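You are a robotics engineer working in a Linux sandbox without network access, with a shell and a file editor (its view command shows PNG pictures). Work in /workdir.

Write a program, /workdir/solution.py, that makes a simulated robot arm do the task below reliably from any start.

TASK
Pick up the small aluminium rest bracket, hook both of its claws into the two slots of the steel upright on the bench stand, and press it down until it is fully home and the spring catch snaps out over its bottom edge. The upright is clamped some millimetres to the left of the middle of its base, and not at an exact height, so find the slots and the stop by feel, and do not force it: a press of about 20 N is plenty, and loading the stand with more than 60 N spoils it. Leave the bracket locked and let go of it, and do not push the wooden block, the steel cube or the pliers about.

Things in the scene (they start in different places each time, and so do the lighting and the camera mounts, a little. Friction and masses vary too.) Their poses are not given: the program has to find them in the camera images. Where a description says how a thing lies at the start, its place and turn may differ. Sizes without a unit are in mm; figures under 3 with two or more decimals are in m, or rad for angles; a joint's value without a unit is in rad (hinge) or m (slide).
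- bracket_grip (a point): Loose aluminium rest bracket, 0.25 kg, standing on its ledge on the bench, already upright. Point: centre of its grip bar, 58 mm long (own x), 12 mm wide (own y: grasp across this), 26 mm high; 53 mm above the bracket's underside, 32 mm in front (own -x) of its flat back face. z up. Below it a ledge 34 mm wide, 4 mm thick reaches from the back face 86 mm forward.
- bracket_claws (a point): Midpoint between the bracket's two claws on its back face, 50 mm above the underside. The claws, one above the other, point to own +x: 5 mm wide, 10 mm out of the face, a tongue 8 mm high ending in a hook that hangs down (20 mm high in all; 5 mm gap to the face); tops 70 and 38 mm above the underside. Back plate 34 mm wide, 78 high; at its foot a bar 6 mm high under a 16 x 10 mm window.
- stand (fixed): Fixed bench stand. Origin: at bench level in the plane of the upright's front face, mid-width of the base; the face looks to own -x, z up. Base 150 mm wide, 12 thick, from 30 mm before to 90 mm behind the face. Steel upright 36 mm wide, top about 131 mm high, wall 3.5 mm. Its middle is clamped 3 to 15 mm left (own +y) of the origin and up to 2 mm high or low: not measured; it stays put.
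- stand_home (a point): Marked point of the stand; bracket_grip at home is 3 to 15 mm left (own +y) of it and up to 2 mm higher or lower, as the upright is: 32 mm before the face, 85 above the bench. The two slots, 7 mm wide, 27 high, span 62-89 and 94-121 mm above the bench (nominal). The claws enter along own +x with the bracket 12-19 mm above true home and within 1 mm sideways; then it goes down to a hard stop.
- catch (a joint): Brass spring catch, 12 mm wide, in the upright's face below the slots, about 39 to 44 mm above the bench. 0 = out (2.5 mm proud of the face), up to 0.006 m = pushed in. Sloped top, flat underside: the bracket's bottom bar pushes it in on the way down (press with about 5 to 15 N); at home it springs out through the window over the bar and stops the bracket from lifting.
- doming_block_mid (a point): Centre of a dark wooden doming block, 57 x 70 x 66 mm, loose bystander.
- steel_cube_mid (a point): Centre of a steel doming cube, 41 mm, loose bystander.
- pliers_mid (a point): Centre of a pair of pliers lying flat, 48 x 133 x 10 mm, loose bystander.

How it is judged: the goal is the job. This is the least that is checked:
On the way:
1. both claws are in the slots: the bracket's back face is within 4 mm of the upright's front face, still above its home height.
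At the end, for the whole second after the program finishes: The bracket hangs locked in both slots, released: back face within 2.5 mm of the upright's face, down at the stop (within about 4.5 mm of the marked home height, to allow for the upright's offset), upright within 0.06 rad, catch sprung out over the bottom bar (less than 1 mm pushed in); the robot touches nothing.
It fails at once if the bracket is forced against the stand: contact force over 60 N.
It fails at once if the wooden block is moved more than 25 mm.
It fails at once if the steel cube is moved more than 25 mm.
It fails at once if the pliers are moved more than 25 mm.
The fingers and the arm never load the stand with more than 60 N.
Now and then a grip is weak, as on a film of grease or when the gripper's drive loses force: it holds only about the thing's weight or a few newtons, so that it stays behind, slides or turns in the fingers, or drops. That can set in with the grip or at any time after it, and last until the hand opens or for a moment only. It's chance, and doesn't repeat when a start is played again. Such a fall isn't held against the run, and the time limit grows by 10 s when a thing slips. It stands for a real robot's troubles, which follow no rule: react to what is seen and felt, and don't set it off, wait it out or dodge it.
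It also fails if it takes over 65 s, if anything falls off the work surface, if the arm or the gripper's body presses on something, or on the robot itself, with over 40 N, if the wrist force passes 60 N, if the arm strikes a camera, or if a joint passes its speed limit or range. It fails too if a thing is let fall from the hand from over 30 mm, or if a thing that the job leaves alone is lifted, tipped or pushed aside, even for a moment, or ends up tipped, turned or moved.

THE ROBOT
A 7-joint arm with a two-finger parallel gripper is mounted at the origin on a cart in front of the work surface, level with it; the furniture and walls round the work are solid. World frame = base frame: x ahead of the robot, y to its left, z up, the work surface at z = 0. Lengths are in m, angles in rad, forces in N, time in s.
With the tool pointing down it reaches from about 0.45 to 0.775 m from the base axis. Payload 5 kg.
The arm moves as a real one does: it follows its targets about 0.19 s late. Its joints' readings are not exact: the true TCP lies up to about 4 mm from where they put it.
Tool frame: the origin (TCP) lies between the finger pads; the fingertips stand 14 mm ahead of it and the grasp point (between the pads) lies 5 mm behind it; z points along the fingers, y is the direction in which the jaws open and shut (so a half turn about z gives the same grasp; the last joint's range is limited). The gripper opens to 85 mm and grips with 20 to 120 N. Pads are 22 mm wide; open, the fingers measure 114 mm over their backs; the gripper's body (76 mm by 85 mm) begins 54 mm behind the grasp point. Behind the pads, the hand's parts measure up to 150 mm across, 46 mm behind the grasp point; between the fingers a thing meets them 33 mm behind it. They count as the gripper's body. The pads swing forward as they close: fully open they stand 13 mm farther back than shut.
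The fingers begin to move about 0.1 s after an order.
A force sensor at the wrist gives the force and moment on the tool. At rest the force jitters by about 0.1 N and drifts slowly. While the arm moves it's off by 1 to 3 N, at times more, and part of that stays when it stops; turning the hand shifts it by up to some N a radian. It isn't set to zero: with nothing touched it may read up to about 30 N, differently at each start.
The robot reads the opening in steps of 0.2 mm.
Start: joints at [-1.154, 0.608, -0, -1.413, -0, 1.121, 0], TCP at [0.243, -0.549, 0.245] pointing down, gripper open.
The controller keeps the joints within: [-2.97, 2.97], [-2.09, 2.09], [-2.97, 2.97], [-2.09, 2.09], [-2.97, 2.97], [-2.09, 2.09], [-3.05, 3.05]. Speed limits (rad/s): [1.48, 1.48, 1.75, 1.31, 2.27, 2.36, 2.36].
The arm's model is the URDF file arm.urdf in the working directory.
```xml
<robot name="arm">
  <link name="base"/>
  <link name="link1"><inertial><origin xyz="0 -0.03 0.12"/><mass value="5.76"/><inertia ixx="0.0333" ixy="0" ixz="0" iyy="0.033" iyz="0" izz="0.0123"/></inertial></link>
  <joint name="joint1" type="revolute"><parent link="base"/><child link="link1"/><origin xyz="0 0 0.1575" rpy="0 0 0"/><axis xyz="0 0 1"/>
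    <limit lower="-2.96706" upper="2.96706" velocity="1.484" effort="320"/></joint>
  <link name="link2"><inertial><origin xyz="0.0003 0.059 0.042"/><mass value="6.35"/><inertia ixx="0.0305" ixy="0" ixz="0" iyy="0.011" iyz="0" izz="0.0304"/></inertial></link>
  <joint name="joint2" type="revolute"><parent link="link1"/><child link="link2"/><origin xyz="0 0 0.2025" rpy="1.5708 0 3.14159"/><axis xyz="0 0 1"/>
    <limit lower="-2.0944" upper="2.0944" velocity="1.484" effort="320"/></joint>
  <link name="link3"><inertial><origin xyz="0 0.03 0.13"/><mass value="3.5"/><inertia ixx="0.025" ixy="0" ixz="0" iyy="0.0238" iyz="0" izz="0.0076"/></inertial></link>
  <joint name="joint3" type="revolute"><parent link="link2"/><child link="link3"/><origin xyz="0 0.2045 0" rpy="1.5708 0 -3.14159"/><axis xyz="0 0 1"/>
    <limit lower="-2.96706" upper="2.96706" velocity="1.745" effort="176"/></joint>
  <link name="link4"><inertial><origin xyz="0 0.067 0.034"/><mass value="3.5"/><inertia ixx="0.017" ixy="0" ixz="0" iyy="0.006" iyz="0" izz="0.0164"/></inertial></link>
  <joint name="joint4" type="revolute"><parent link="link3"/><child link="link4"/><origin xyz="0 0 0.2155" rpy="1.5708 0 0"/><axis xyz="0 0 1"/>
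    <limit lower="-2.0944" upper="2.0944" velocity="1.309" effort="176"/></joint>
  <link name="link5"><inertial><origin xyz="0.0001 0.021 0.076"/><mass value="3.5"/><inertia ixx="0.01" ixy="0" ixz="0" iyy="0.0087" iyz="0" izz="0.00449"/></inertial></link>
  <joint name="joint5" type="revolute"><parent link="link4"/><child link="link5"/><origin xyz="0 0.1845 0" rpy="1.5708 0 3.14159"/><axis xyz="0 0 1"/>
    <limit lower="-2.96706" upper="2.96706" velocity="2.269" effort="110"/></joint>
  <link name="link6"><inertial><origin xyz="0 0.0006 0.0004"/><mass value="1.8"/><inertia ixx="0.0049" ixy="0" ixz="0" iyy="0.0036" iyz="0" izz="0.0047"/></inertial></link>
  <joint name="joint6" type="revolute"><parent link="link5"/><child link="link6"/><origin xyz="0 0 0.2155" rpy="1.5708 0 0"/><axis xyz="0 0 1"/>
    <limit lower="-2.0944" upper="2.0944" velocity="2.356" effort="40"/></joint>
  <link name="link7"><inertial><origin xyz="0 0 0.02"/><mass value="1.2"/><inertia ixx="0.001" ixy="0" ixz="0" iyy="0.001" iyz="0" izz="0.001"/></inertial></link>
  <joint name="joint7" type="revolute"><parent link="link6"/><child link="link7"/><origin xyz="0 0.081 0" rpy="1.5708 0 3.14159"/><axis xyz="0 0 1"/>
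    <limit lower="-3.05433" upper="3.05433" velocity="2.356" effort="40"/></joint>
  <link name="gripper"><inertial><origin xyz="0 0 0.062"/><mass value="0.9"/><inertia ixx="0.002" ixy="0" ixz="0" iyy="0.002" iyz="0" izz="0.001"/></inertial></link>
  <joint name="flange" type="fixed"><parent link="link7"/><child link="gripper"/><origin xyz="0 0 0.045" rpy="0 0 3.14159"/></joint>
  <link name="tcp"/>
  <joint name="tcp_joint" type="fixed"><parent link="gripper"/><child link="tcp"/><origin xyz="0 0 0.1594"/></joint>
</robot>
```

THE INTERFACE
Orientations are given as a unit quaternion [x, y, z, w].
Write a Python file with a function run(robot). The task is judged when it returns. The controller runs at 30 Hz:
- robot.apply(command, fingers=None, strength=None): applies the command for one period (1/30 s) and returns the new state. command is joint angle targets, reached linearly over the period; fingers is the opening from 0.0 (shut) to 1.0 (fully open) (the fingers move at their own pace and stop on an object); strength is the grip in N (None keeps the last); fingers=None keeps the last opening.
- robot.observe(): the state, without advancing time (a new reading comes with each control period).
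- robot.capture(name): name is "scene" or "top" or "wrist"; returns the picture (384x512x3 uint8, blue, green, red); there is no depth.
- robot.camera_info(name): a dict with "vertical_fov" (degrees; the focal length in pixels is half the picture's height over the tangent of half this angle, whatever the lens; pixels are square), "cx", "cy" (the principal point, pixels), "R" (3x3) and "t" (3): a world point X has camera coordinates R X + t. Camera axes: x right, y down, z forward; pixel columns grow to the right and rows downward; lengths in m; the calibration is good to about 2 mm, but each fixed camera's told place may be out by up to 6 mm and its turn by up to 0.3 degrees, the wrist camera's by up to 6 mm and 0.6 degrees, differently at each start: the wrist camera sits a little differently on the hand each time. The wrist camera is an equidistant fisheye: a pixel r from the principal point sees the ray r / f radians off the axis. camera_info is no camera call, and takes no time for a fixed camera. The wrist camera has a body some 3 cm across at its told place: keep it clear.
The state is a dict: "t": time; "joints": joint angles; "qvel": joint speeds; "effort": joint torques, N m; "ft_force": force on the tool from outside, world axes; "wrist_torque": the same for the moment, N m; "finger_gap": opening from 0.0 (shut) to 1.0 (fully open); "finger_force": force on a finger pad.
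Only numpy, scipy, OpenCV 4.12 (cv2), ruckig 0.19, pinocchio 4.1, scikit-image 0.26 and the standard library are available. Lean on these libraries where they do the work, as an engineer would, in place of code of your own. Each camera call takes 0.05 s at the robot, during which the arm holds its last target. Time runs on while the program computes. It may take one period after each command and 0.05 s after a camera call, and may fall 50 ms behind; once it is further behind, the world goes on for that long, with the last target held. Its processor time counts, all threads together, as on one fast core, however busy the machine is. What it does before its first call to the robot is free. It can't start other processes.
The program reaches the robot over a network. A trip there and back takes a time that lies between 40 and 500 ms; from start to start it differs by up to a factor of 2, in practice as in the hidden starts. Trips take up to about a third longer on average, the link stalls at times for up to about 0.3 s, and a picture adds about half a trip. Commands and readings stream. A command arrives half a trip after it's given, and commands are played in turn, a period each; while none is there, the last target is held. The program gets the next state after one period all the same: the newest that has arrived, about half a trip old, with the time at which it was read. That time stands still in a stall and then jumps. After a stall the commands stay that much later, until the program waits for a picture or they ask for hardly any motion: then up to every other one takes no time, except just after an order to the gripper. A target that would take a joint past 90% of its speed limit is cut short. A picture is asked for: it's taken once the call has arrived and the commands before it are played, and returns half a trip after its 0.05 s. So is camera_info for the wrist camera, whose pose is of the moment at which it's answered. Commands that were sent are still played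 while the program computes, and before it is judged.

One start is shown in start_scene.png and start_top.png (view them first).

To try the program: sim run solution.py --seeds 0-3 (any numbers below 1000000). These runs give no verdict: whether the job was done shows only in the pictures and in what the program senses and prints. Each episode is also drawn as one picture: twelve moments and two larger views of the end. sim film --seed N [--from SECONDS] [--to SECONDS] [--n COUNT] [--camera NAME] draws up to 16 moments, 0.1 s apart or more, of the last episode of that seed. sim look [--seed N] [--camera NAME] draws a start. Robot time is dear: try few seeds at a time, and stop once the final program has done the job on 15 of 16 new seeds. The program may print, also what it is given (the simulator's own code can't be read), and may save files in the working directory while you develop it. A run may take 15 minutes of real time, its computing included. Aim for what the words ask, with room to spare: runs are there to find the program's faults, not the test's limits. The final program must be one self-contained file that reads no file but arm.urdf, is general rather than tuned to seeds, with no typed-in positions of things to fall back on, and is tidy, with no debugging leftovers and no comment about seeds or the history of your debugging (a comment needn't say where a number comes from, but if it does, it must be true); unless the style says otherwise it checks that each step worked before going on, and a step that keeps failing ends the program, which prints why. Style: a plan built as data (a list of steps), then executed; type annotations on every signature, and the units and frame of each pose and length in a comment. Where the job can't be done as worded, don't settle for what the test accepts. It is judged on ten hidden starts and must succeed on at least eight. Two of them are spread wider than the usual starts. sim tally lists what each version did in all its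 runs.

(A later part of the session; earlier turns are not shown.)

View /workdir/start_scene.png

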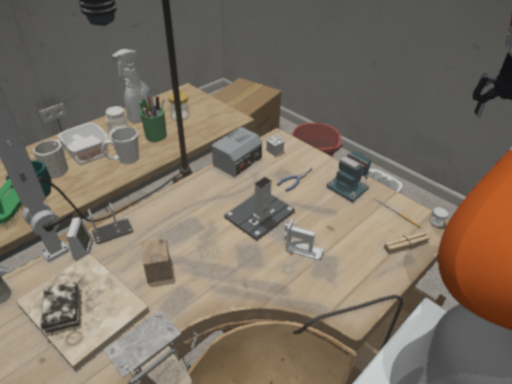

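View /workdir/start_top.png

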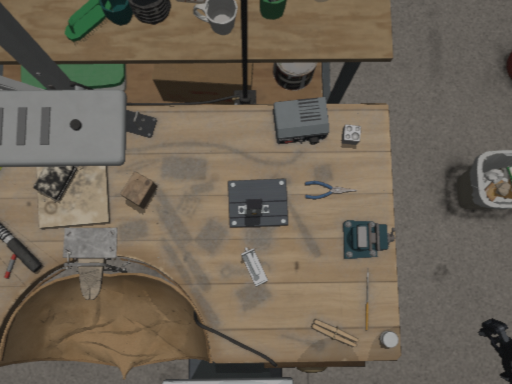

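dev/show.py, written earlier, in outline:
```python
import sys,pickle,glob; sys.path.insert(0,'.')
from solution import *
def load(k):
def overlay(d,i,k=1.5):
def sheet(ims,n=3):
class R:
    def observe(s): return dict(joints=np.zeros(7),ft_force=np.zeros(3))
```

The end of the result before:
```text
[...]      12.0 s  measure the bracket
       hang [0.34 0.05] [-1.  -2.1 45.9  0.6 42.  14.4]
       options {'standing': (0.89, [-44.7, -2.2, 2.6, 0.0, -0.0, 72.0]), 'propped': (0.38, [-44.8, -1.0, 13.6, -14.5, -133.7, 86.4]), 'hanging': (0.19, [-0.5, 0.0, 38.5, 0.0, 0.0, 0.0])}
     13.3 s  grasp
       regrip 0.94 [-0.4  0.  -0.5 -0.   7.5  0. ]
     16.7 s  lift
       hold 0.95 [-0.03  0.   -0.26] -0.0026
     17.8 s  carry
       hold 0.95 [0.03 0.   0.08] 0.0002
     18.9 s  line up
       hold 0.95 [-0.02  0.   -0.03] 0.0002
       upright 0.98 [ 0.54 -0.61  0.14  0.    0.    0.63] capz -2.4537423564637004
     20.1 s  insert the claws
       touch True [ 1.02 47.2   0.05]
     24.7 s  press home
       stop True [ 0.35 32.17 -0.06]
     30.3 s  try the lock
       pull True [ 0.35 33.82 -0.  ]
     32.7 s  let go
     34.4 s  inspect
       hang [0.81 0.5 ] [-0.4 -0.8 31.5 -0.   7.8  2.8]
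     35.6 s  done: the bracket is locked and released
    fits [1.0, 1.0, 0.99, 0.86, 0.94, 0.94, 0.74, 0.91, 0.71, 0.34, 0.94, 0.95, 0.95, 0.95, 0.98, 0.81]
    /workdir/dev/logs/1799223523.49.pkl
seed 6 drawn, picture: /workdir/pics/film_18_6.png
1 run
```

```bash
cd /workdir; sim film --seed 3 --from 13.0 --to 40 --n 12; python3 dev/show.py -2 12.8 16 3 | head -40; python3 - <<'EOF'
import sys; sys.path.insert(0,'dev')
from show import *
a=load(-2); b=load(-1); c=load(-3)
sheet([overlay(a,i,1.3) for i in (7,8,9,11)]+[overlay(b,i,1.3) for i in (8,9)]+[overlay(c,i,1.3) for i in (1,7,8)])
EOF
python3 dev/show.py -3 35.5 43 5
```

View /workdir/m.png

```text
picture: /workdir/pics/part_0_3.png
12.82 [-13.25  -0.    46.62] [-14.48  -0.03  46.37] [-0.3  0.2 -2.2] 0.111 117
12.93 [-13.25  -0.    46.62] [-13.73  -0.01  46.47] [-0.3  0.2 -2.6] 0.111 117
12.99 [-13.25  -0.    46.62] [-13.53  -0.01  46.49] [-0.4  0.3 -2.6] 0.111 117
13.13 [-13.25  -0.    46.62] [-13.38  -0.    46.51] [-0.4  0.2 -2.4] 0.111 117
13.23 [-13.25  -0.    46.62] [-13.35   0.    46.52] [-0.4  0.2 -2.7] 0.111 117
13.33 [-12.55  -0.    46.62] [-13.34   0.    46.52] [-0.6  0.2 -2.6] 0.111 117
13.43 [-12.32  -0.    46.62] [-13.2   -0.    46.59] [-0.2  0.1 -0.2] 0.149 0
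13.53 [-12.32  -0.    46.62] [-12.89   0.    46.61] [ 0.2  0.2 -0.3] 0.149 0
13.62 [-12.32  -0.    46.62] [-12.55  -0.01  46.62] [-0.8  0.1  0.4] 0.149 0
13.73 [-12.32  -0.    46.62] [-12.42  -0.01  46.62] [-0.9  0.2  0.6] 0.149 0
13.83 [-12.64  -0.    46.62] [-12.37  -0.    46.62] [-0.7  0.4  0.6] 0.149 0
13.93 [-14.74  -0.    46.62] [-12.36  -0.01  46.63] [-0.8  0.2  0.5] 0.149 0
14.03 [-19.2   -0.    46.62] [-12.59  -0.    46.62] [-0.9  0.2  0.7] 0.149 0
14.12 [-25.07  -0.    46.62] [-13.93   0.    46.59] [-0.3  0.5 -0.3] 0.149 0
14.23 [-31.04  -0.    46.62] [-17.33  -0.    46.61] [ 0.2 -0.1 -0.3] 0.149 0
14.33 [-36.14  -0.01  46.62] [-22.15  -0.    46.61] [0.2 0.2 0.3] 0.149 0
14.43 [-39.01  -0.01  46.62] [-27.67  -0.    46.62] [0.2 0.3 0.1] 0.149 0
14.53 [-39.74  -0.01  46.62] [-32.87  -0.    46.62] [-0.8  0.4  0.1] 0.149 0
14.63 [-39.75  -0.01  46.62] [-36.64  -0.01  46.63] [-1.  -0.  -0.3] 0.149 0
14.73 [-39.75  -0.01  46.62] [-38.52  -0.01  46.68] [-0.6  0.5  0.2] 0.149 0
14.83 [-39.75  -0.01  46.62] [-39.35   0.    46.64] [-0.8 -0.1 -0.1] 0.149 0
14.93 [-39.75  -0.01  46.62] [-39.61  -0.01  46.63] [-0.4 -0.   0.1] 0.149 0
14.93 [-39.75  -0.01  46.62] [-39.61  -0.01  46.63] [-0.4 -0.   0.1] 0.149 0
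14.93 [-39.75  -0.01  46.62] [-39.61  -0.01  46.63] [-0.4 -0.   0.1] 0.149 0
15.59 [-39.75  -0.01  46.62] [-39.75  -0.01  46.62] [-0.5 -0.2 -0.1] 0.149 0
15.68 [-39.75  -0.01  46.51] [-39.75  -0.01  46.62] [-0.5 -0.1 -0.2] 0.149 0
15.79 [-39.75  -0.01  46.16] [-39.75  -0.01  46.62] [-0.4  0.1 -0. ] 0.149 0
15.89 [-39.75  -0.01  45.88] [-39.74  -0.    46.53] [-0.3 -0.2 -0. ] 0.149 0
15.99 [-39.75  -0.01  45.68] [-39.75  -0.    46.28] [-0.3 -0.2 -0.1] 0.149 0
35.66 [-0.5 -0.  38.5] [-0.5   0.   38.51] [ 0.1 -0.   0. ] 0.421 0
35.83 [-0.5 -0.  38.5] [-0.5  0.  38.5] [ 0.1 -0.4 -0.2] 0.35 0
35.99 [-0.5 -0.  38.5] [-0.52 -0.01 38.44] [ 1.1 -0.  -2.7] 0.119 117
36.15 [-0.51 -0.01 38.42] [-0.51 -0.01 38.42] [ 0.9  0.  -2.2] 0.119 117
--- press home
36.32 [-0.51 -0.01 37.84] [-0.54 -0.01 38.42] [ 0.3 -0.  -0.9] 0.137 15
36.49 [-0.51 -0.01 37.6 ] [-0.47 -0.01 38.2 ] [0.3 0.  1.5] 0.137 15
36.66 [-0.51 -0.01 37.18] [-0.46 -0.02 37.82] [ 0.2 -0.2  1.4] 0.137 15
36.83 [-0.51 -0.01 36.86] [-0.45 -0.02 37.49] [ 0.2 -0.5  1.5] 0.137 17
36.98 [-0.51 -0.01 36.53] [-0.45 -0.01 37.16] [ 0.1 -0.3  1.6] 0.137 17
37.14 [-0.51 -0.01 36.18] [-0.45 -0.02 36.84] [ 0.2 -0.2  1.4] 0.137 17
37.19 [-0.51 -0.01 36.03] [-0.45 -0.02 36.74] [ 0.1 -0.4  1.4] 0.137 17
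37.48 [-0.51 -0.01 35.92] [-0.45 -0.02 36.27] [ 0.  -0.6  1.5] 0.137 18
37.65 [-0.51 -0.01 35.47] [-0.45 -0.01 36.16] [-0.1 -0.5  1.6] 0.137 18
37.83 [-0.51 -0.01 35.14] [-0.45 -0.02 35.77] [ 0.2 -0.5  1.3] 0.137 18
37.99 [-0.51 -0.01 34.81] [-0.44 -0.02 35.43] [ 0.2 -0.4  1.7] 0.137 18
38.16 [-0.51 -0.01 34.45] [-0.44 -0.02 35.07] [-0.1 -0.2  1.8] 0.137 18
38.33 [-0.51 -0.01 34.11] [-0.44 -0.02 34.71] [ 0.1 -0.5  1.6] 0.137 19
38.48 [-0.51 -0.01 33.72] [-0.44 -0.02 34.37] [ 0.2 -0.6  1.6] 0.137 17
38.66 [-0.51 -0.01 33.35] [-0.45 -0.03 33.98] [-0.2 -0.6  1.6] 0.137 17
38.83 [-0.51 -0.01 32.99] [-0.45 -0.03 33.61] [-0.  -0.8  1.3] 0.137 17
38.99 [-0.51 -0.01 32.64] [-0.45 -0.02 33.25] [ 0.  -0.6  1.5] 0.137 17
39.15 [-0.51 -0.01 32.26] [-0.45 -0.03 32.91] [ 0.1 -0.7  1.6] 0.137 17
39.33 [-0.51 -0.01 31.89] [-0.45 -0.03 32.53] [ 0.1 -0.6  1.5] 0.137 17
39.49 [-0.51 -0.01 31.55] [-0.45 -0.03 32.16] [ 0.  -0.5  1.6] 0.137 17
39.66 [-0.51 -0.01 31.17] [-0.45 -0.03 31.8 ] [ 0.2 -0.5  1.2] 0.137 17
39.83 [-0.51 -0.01 30.83] [-0.45 -0.03 31.44] [-0.1 -0.3  1.5] 0.137 17
39.98 [-0.51 -0.01 30.47] [-0.45 -0.03 31.09] [-0.1 -0.6  1.8] 0.137 17
40.15 [-0.51 -0.01 30.09] [-0.45 -0.03 30.74] [-0.  -0.7  1.9] 0.137 17
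40.33 [-0.51 -0.01 29.73] [-0.45 -0.04 30.35] [ 0.2 -0.5  1.7] 0.137 17
40.48 [-0.51 -0.01 29.38] [-0.45 -0.03 30.01] [-0.1 -0.7  1.9] 0.137 17
40.66 [-0.51 -0.01 29.  ] [-0.45 -0.03 29.63] [ 0.1 -0.2  1.8] 0.137 17
40.83 [-0.51 -0.01 28.65] [-0.45 -0.04 29.26] [ 0.  -0.7  2. ] 0.137 17
40.98 [-0.51 -0.01 28.28] [-0.45 -0.03 28.92] [ 0.2 -0.5  1.9] 0.137 17
41.15 [-0.51 -0.01 27.91] [-0.45 -0.04 28.56] [ 0.1 -0.8  2.1] 0.137 17
41.32 [-0.51 -0.01 27.56] [-0.45 -0.04 28.2 ] [ 0.4 -0.6  2.1] 0.137 17
41.49 [-0.51 -0.01 27.22] [-0.45 -0.04 27.81] [ 0.1 -0.4  2. ] 0.137 17
41.66 [-0.51 -0.01 26.84] [-0.45 -0.04 27.46] [ 0.2 -0.5  1.6] 0.137 17
41.83 [-0.51 -0.01 26.46] [-0.45 -0.04 27.09] [ 0.3 -0.5  1.8] 0.137 17
41.98 [-0.51 -0.01 26.1 ] [-0.45 -0.04 26.74] [ 0.2 -0.6  2. ] 0.137 17
42.15 [-0.51 -0.01 25.73] [-0.45 -0.04 26.38] [ 0.  -0.6  1.8] 0.137 17
42.32 [-0.51 -0.01 25.36] [-0.45 -0.04 26.01] [ 0.1 -0.6  1.7] 0.137 17
42.49 [-0.51 -0.01 25.  ] [-0.45 -0.05 25.63] [-0.1 -0.8  1.5] 0.139 17
42.65 [-0.51 -0.01 24.64] [-0.45 -0.05 25.29] [-0.  -0.7  1.8] 0.139 17
42.83 [-0.51 -0.01 24.5 ] [-0.45 -0.04 24.9 ] [-0.2 -0.7  1.7] 0.139 17
42.98 [-0.51 -0.01 24.5 ] [-0.45 -0.05 24.65] [-0.1 -0.5  1.4] 0.139 17
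```

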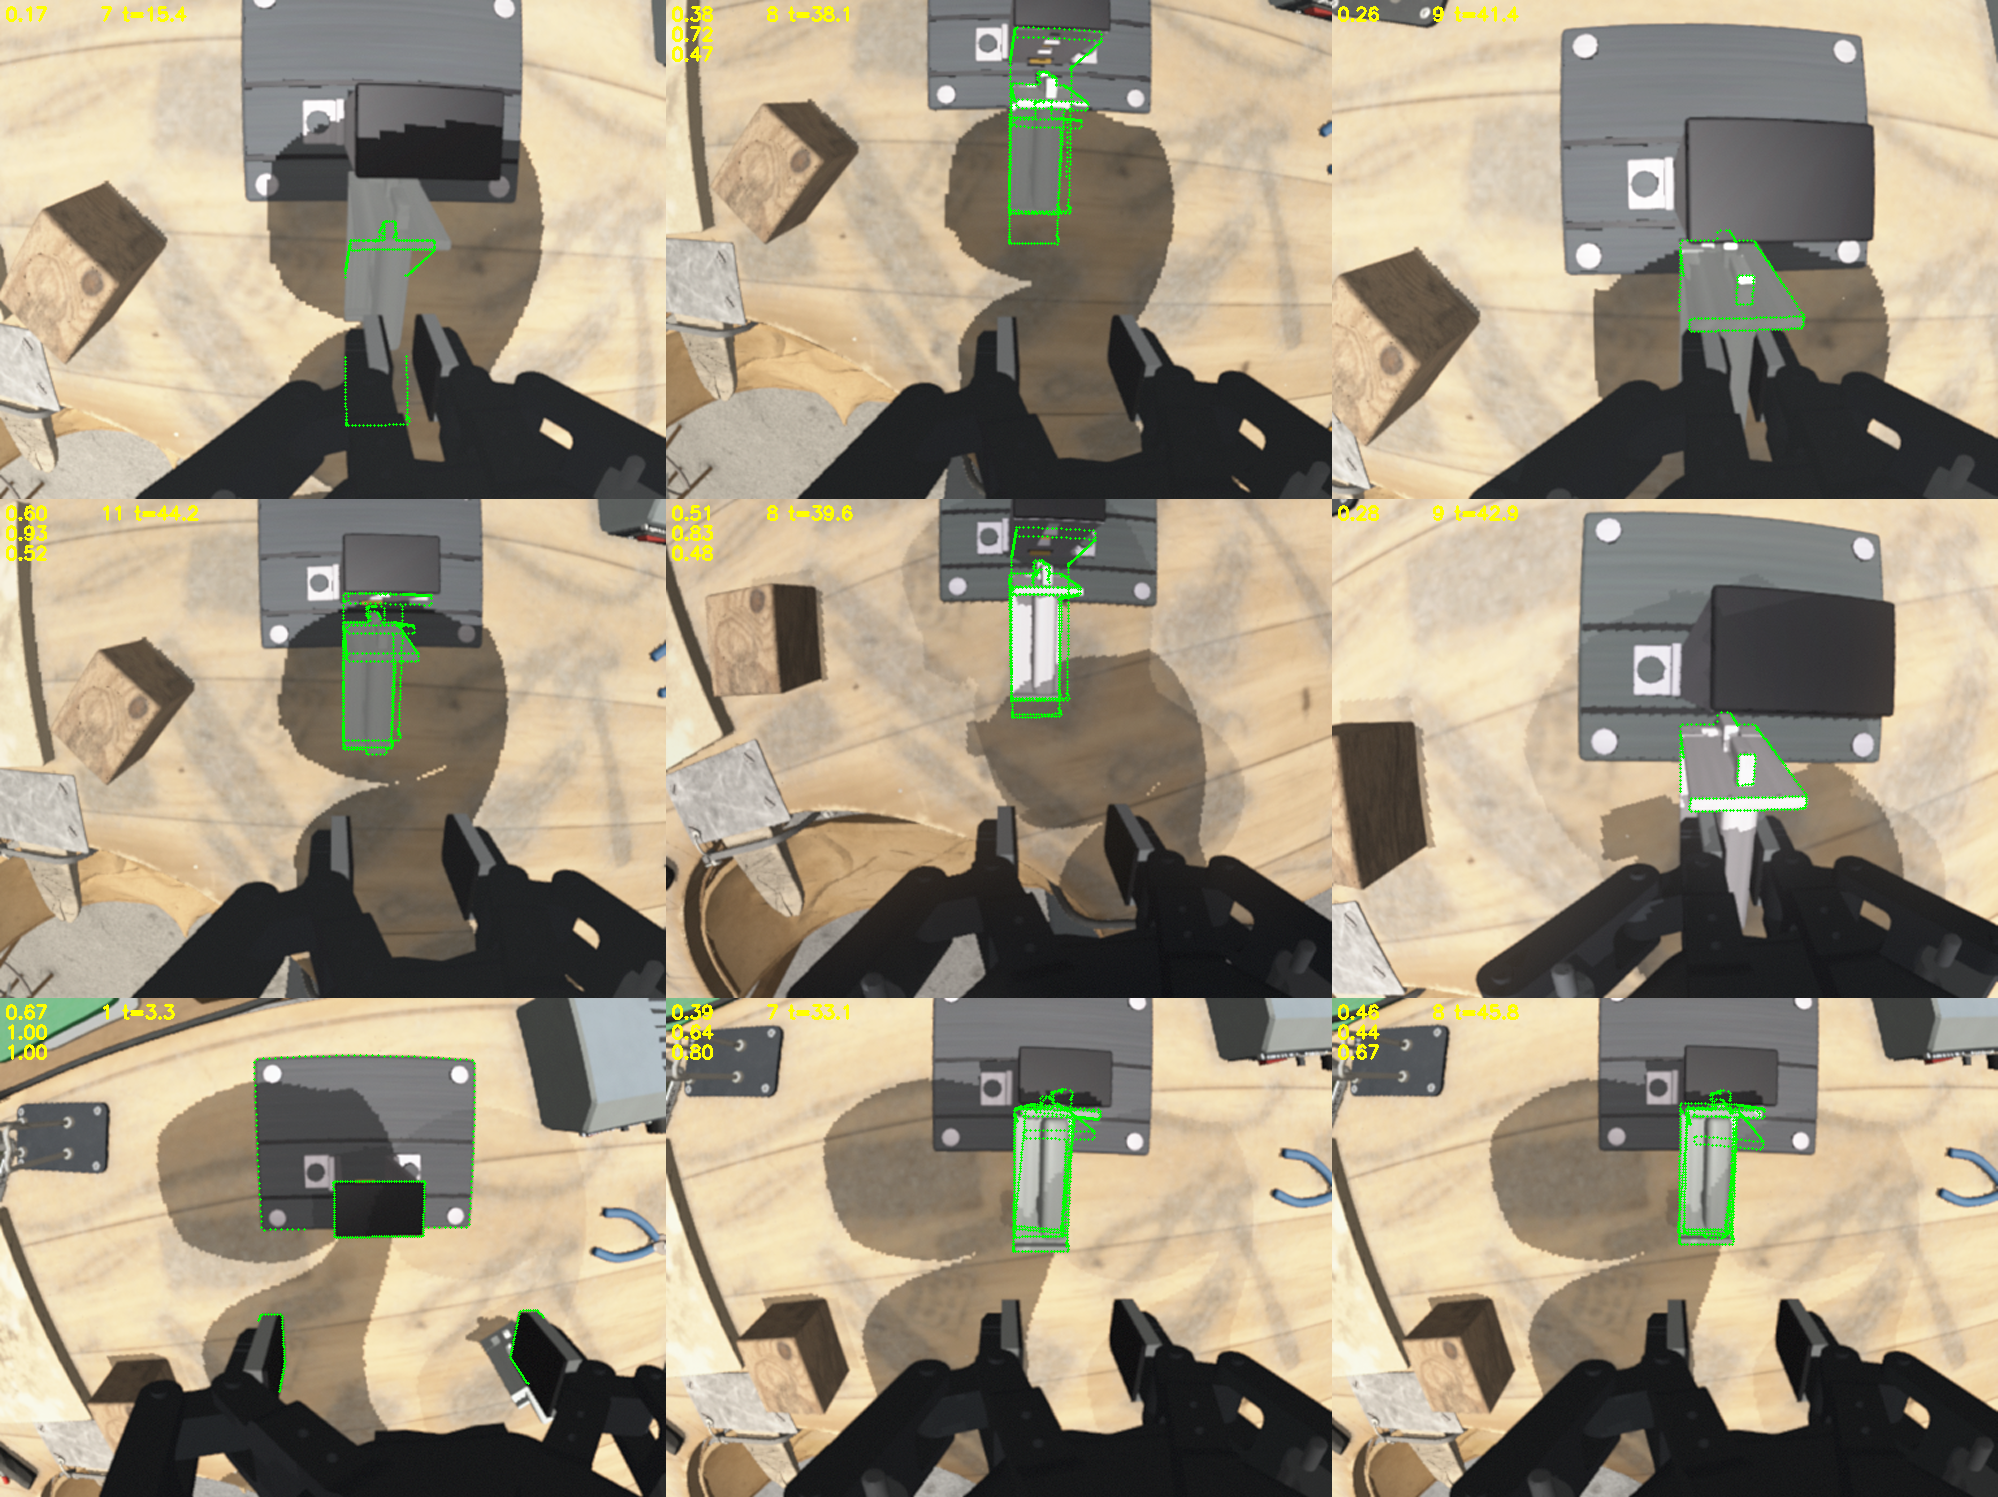

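```bash
cd /workdir; python3 dev/show.py -3 47.5 52 3; python3 dev/show.py -3 21.5 24 4; sim film --seed 5 --from 22 --to 54 --n 16 --camera scene
```

View /workdir/pics/film_19_5.png

```text
47.54 [-0.5  -0.   38.73] [-0.44  0.01 56.17] [0. 0. 0.] 0.421 0
47.67 [-0.5 -0.  38.5] [-0.54 -0.01 45.85] [-0.3 -0.1 -1.2] 0.421 0
47.77 [-0.5 -0.  38.5] [-0.58 -0.02 41.49] [ 0.5 -0.2 -0.3] 0.421 0
47.88 [-0.5 -0.  38.5] [-0.56 -0.01 39.55] [ 0.2  0.2 -0.5] 0.421 0
47.98 [-0.5 -0.  38.5] [-0.53 -0.   38.82] [-0.1  0.2 -0. ] 0.421 0
48.08 [-0.5 -0.  38.5] [-0.51 -0.   38.6 ] [-0.   0.2 -0. ] 0.421 0
48.17 [-0.5 -0.  38.5] [-0.5   0.   38.54] [-0.  0.  0.] 0.421 0
48.27 [-0.5 -0.  38.5] [-0.5  -0.   38.51] [-0.2 -0.3 -0. ] 0.421 0
48.38 [-0.5 -0.  38.5] [-0.5  -0.   38.51] [ 0.1 -0.1 -0.1] 0.379 0
48.48 [-0.5 -0.  38.5] [-0.5 -0.  38.5] [-0.  -0.3 -0.2] 0.22 0
48.58 [-0.5 -0.  38.5] [-0.48  0.03 38.73] [-2.6 -0.1  6.5] 0.111 118
48.67 [-0.49  0.03 38.73] [-0.49  0.03 38.72] [-2.8 -0.2  6.5] 0.111 118
--- press home
48.78 [-0.49  0.03 38.38] [-0.49  0.02 38.73] [-3.1 -0.1  6.4] 0.111 118
48.88 [-0.49  0.03 38.05] [-0.51  0.03 38.75] [-2.8 -0.4  5.7] 0.111 118
48.98 [-0.49  0.03 38.02] [-0.48  0.05 38.69] [-4.  -0.5  9.5] 0.111 119
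49.08 [-0.49  0.03 37.94] [-0.47  0.06 38.62] [-5.5 -0.5 13.2] 0.111 119
49.18 [-0.49  0.03 37.89] [-0.46  0.06 38.57] [-6.3 -0.7 15.2] 0.111 120
49.27 [-0.49  0.03 37.86] [-0.46  0.06 38.55] [-6.8 -0.9 16.5] 0.111 120
49.38 [-0.49  0.03 37.83] [-0.46  0.07 38.52] [-7.2 -0.9 17.6] 0.111 120
49.48 [-0.49  0.03 38.52] [-0.45  0.07 38.51] [-7.7 -1.  18.4] 0.111 120
--- try the lock
49.58 [-0.49  0.03 38.82] [-0.45  0.07 38.5 ] [-7.9 -1.3 18.6] 0.111 120
49.67 [-0.49  0.03 39.12] [-0.49  0.06 38.62] [-5.4 -0.6 11.1] 0.111 120
49.78 [-0.49  0.03 39.35] [-0.52  0.04 38.8 ] [-2.5 -0.6  3.6] 0.111 119
49.87 [-0.49  0.03 39.48] [-0.52  0.02 38.92] [-0.7 -0.5 -1. ] 0.111 118
49.98 [-0.49  0.03 39.63] [-0.55  0.   39.08] [ 0.4 -0.5 -2.9] 0.111 118
50.08 [-0.49  0.03 39.79] [-0.54  0.   39.25] [ 0.4 -0.5 -3. ] 0.111 118
50.18 [-0.49  0.03 39.97] [-0.55  0.   39.42] [ 0.4 -0.6 -3.1] 0.111 118
50.28 [-0.49  0.03 40.12] [-0.55 -0.   39.58] [ 0.3 -0.5 -2.8] 0.111 118
50.38 [-0.49  0.03 40.3 ] [-0.55  0.   39.74] [ 0.4 -0.5 -2.7] 0.111 118
50.47 [-0.49  0.03 40.43] [-0.55  0.   39.87] [ 0.8 -0.7 -3.9] 0.111 117
50.58 [-0.49  0.03 40.57] [-0.57 -0.   40.  ] [ 1.4 -0.5 -5.4] 0.111 117
50.67 [-0.49  0.03 40.68] [-0.58 -0.01 40.1 ] [ 1.7 -0.2 -6.8] 0.111 117
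50.78 [-0.49  0.03 40.77] [-0.61 -0.02 40.19] [ 2.4 -0.2 -8.5] 0.111 117
50.88 [-0.49  0.03 40.03] [-0.63 -0.03 40.25] [ 2.6 -0.1 -9.8] 0.111 117
50.98 [-0.49  0.03 39.78] [-0.59 -0.02 40.18] [ 2.2 -0.4 -7.4] 0.111 117
51.08 [-0.49  0.03 39.56] [-0.56 -0.01 39.99] [ 1.5 -0.3 -4.7] 0.111 117
51.17 [-0.49  0.03 39.38] [-0.53 -0.   39.8 ] [ 1.  -0.5 -3.1] 0.111 118
51.28 [-0.49  0.03 39.14] [-0.52  0.   39.58] [ 0.8 -0.3 -2.6] 0.111 118
51.38 [-0.49  0.03 38.95] [-0.52  0.01 39.39] [ 0.7 -0.3 -2.8] 0.111 118
51.47 [-0.49  0.03 38.73] [-0.51  0.   39.19] [ 0.7 -0.2 -3. ] 0.111 118
51.58 [-0.49  0.03 38.54] [-0.51  0.01 38.95] [ 0.6  0.  -2. ] 0.111 118
51.67 [-0.49  0.03 38.38] [-0.5   0.02 38.86] [-0.6 -0.   1.5] 0.111 118
51.77 [-0.49  0.03 38.3 ] [-0.49  0.03 38.78] [-2.  -0.4  5.1] 0.111 119
--- let go
51.88 [-0.49  0.03 38.78] [-0.48  0.04 38.72] [-3.3 -0.4  8.2] 0.111 119
51.98 [-0.49  0.03 38.78] [-0.5   0.03 38.75] [-2.7 -0.4  5.7] 0.111 119
21.52 [ 0.52  0.03 47.05] [ 0.21  0.   46.85] [-0.7 -0.4 -2.5] 0.119 117
21.65 [ 0.52  0.03 47.05] [ 0.23  0.   46.84] [-1.2 -0.1 -2.5] 0.119 117
--- press home
21.78 [ 0.52  0.03 46.59] [ 0.23  0.   46.84] [-1.3 -0.2 -2.5] 0.119 117
21.92 [ 0.52  0.03 46.12] [ 0.26  0.01 46.68] [-0.9 -0.1 -2.6] 0.119 117
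22.04 [ 0.52  0.03 45.75] [ 0.26  0.01 46.33] [-0.7 -0.3 -2.6] 0.119 117
22.18 [ 0.52  0.03 45.31] [ 0.43  0.02 45.98] [0.6 0.  0.2] 0.149 0
22.31 [ 0.52  0.03 45.08] [ 0.52  0.02 45.71] [0.6 0.1 0. ] 0.149 0
22.44 [ 0.52  0.03 44.74] [ 0.52  0.02 45.37] [ 0.5 -0.1  0.3] 0.149 0
22.58 [ 0.52  0.03 44.44] [ 0.52  0.03 45.03] [ 0.2 -0.3  0.2] 0.149 0
22.71 [ 0.52  0.03 44.1 ] [ 0.52  0.03 44.73] [0.1 0.  0. ] 0.149 0
22.84 [ 0.52  0.03 43.78] [ 0.52  0.03 44.4 ] [0.2 0.1 0.1] 0.149 0
22.98 [ 0.52  0.03 43.48] [ 0.52  0.03 44.08] [ 0.2 -0.1 -0.1] 0.149 0
23.12 [ 0.52  0.03 43.28] [ 0.52  0.03 43.74] [ 0.1 -0.1  0.1] 0.149 0
23.25 [ 0.52  0.03 42.83] [ 0.52  0.02 43.47] [ 0.3 -0.2  0.2] 0.149 0
23.38 [ 0.52  0.03 42.58] [ 0.52  0.03 43.2 ] [ 0.1 -0.2  0.3] 0.149 0
23.52 [ 0.52  0.03 42.27] [ 0.52  0.02 42.88] [0.  0.  0.1] 0.149 0
23.64 [ 0.52  0.03 41.97] [ 0.52  0.03 42.6 ] [ 0.2 -0.3  0. ] 0.149 0
23.77 [ 0.52  0.03 41.66] [ 0.52  0.02 42.29] [ 0.  -0.4 -0.1] 0.149 0
23.92 [ 0.52  0.03 41.34] [ 0.52  0.03 41.97] [ 0.2 -0.3  0.1] 0.149 0
picture: /workdir/pics/part_1_5.png
```

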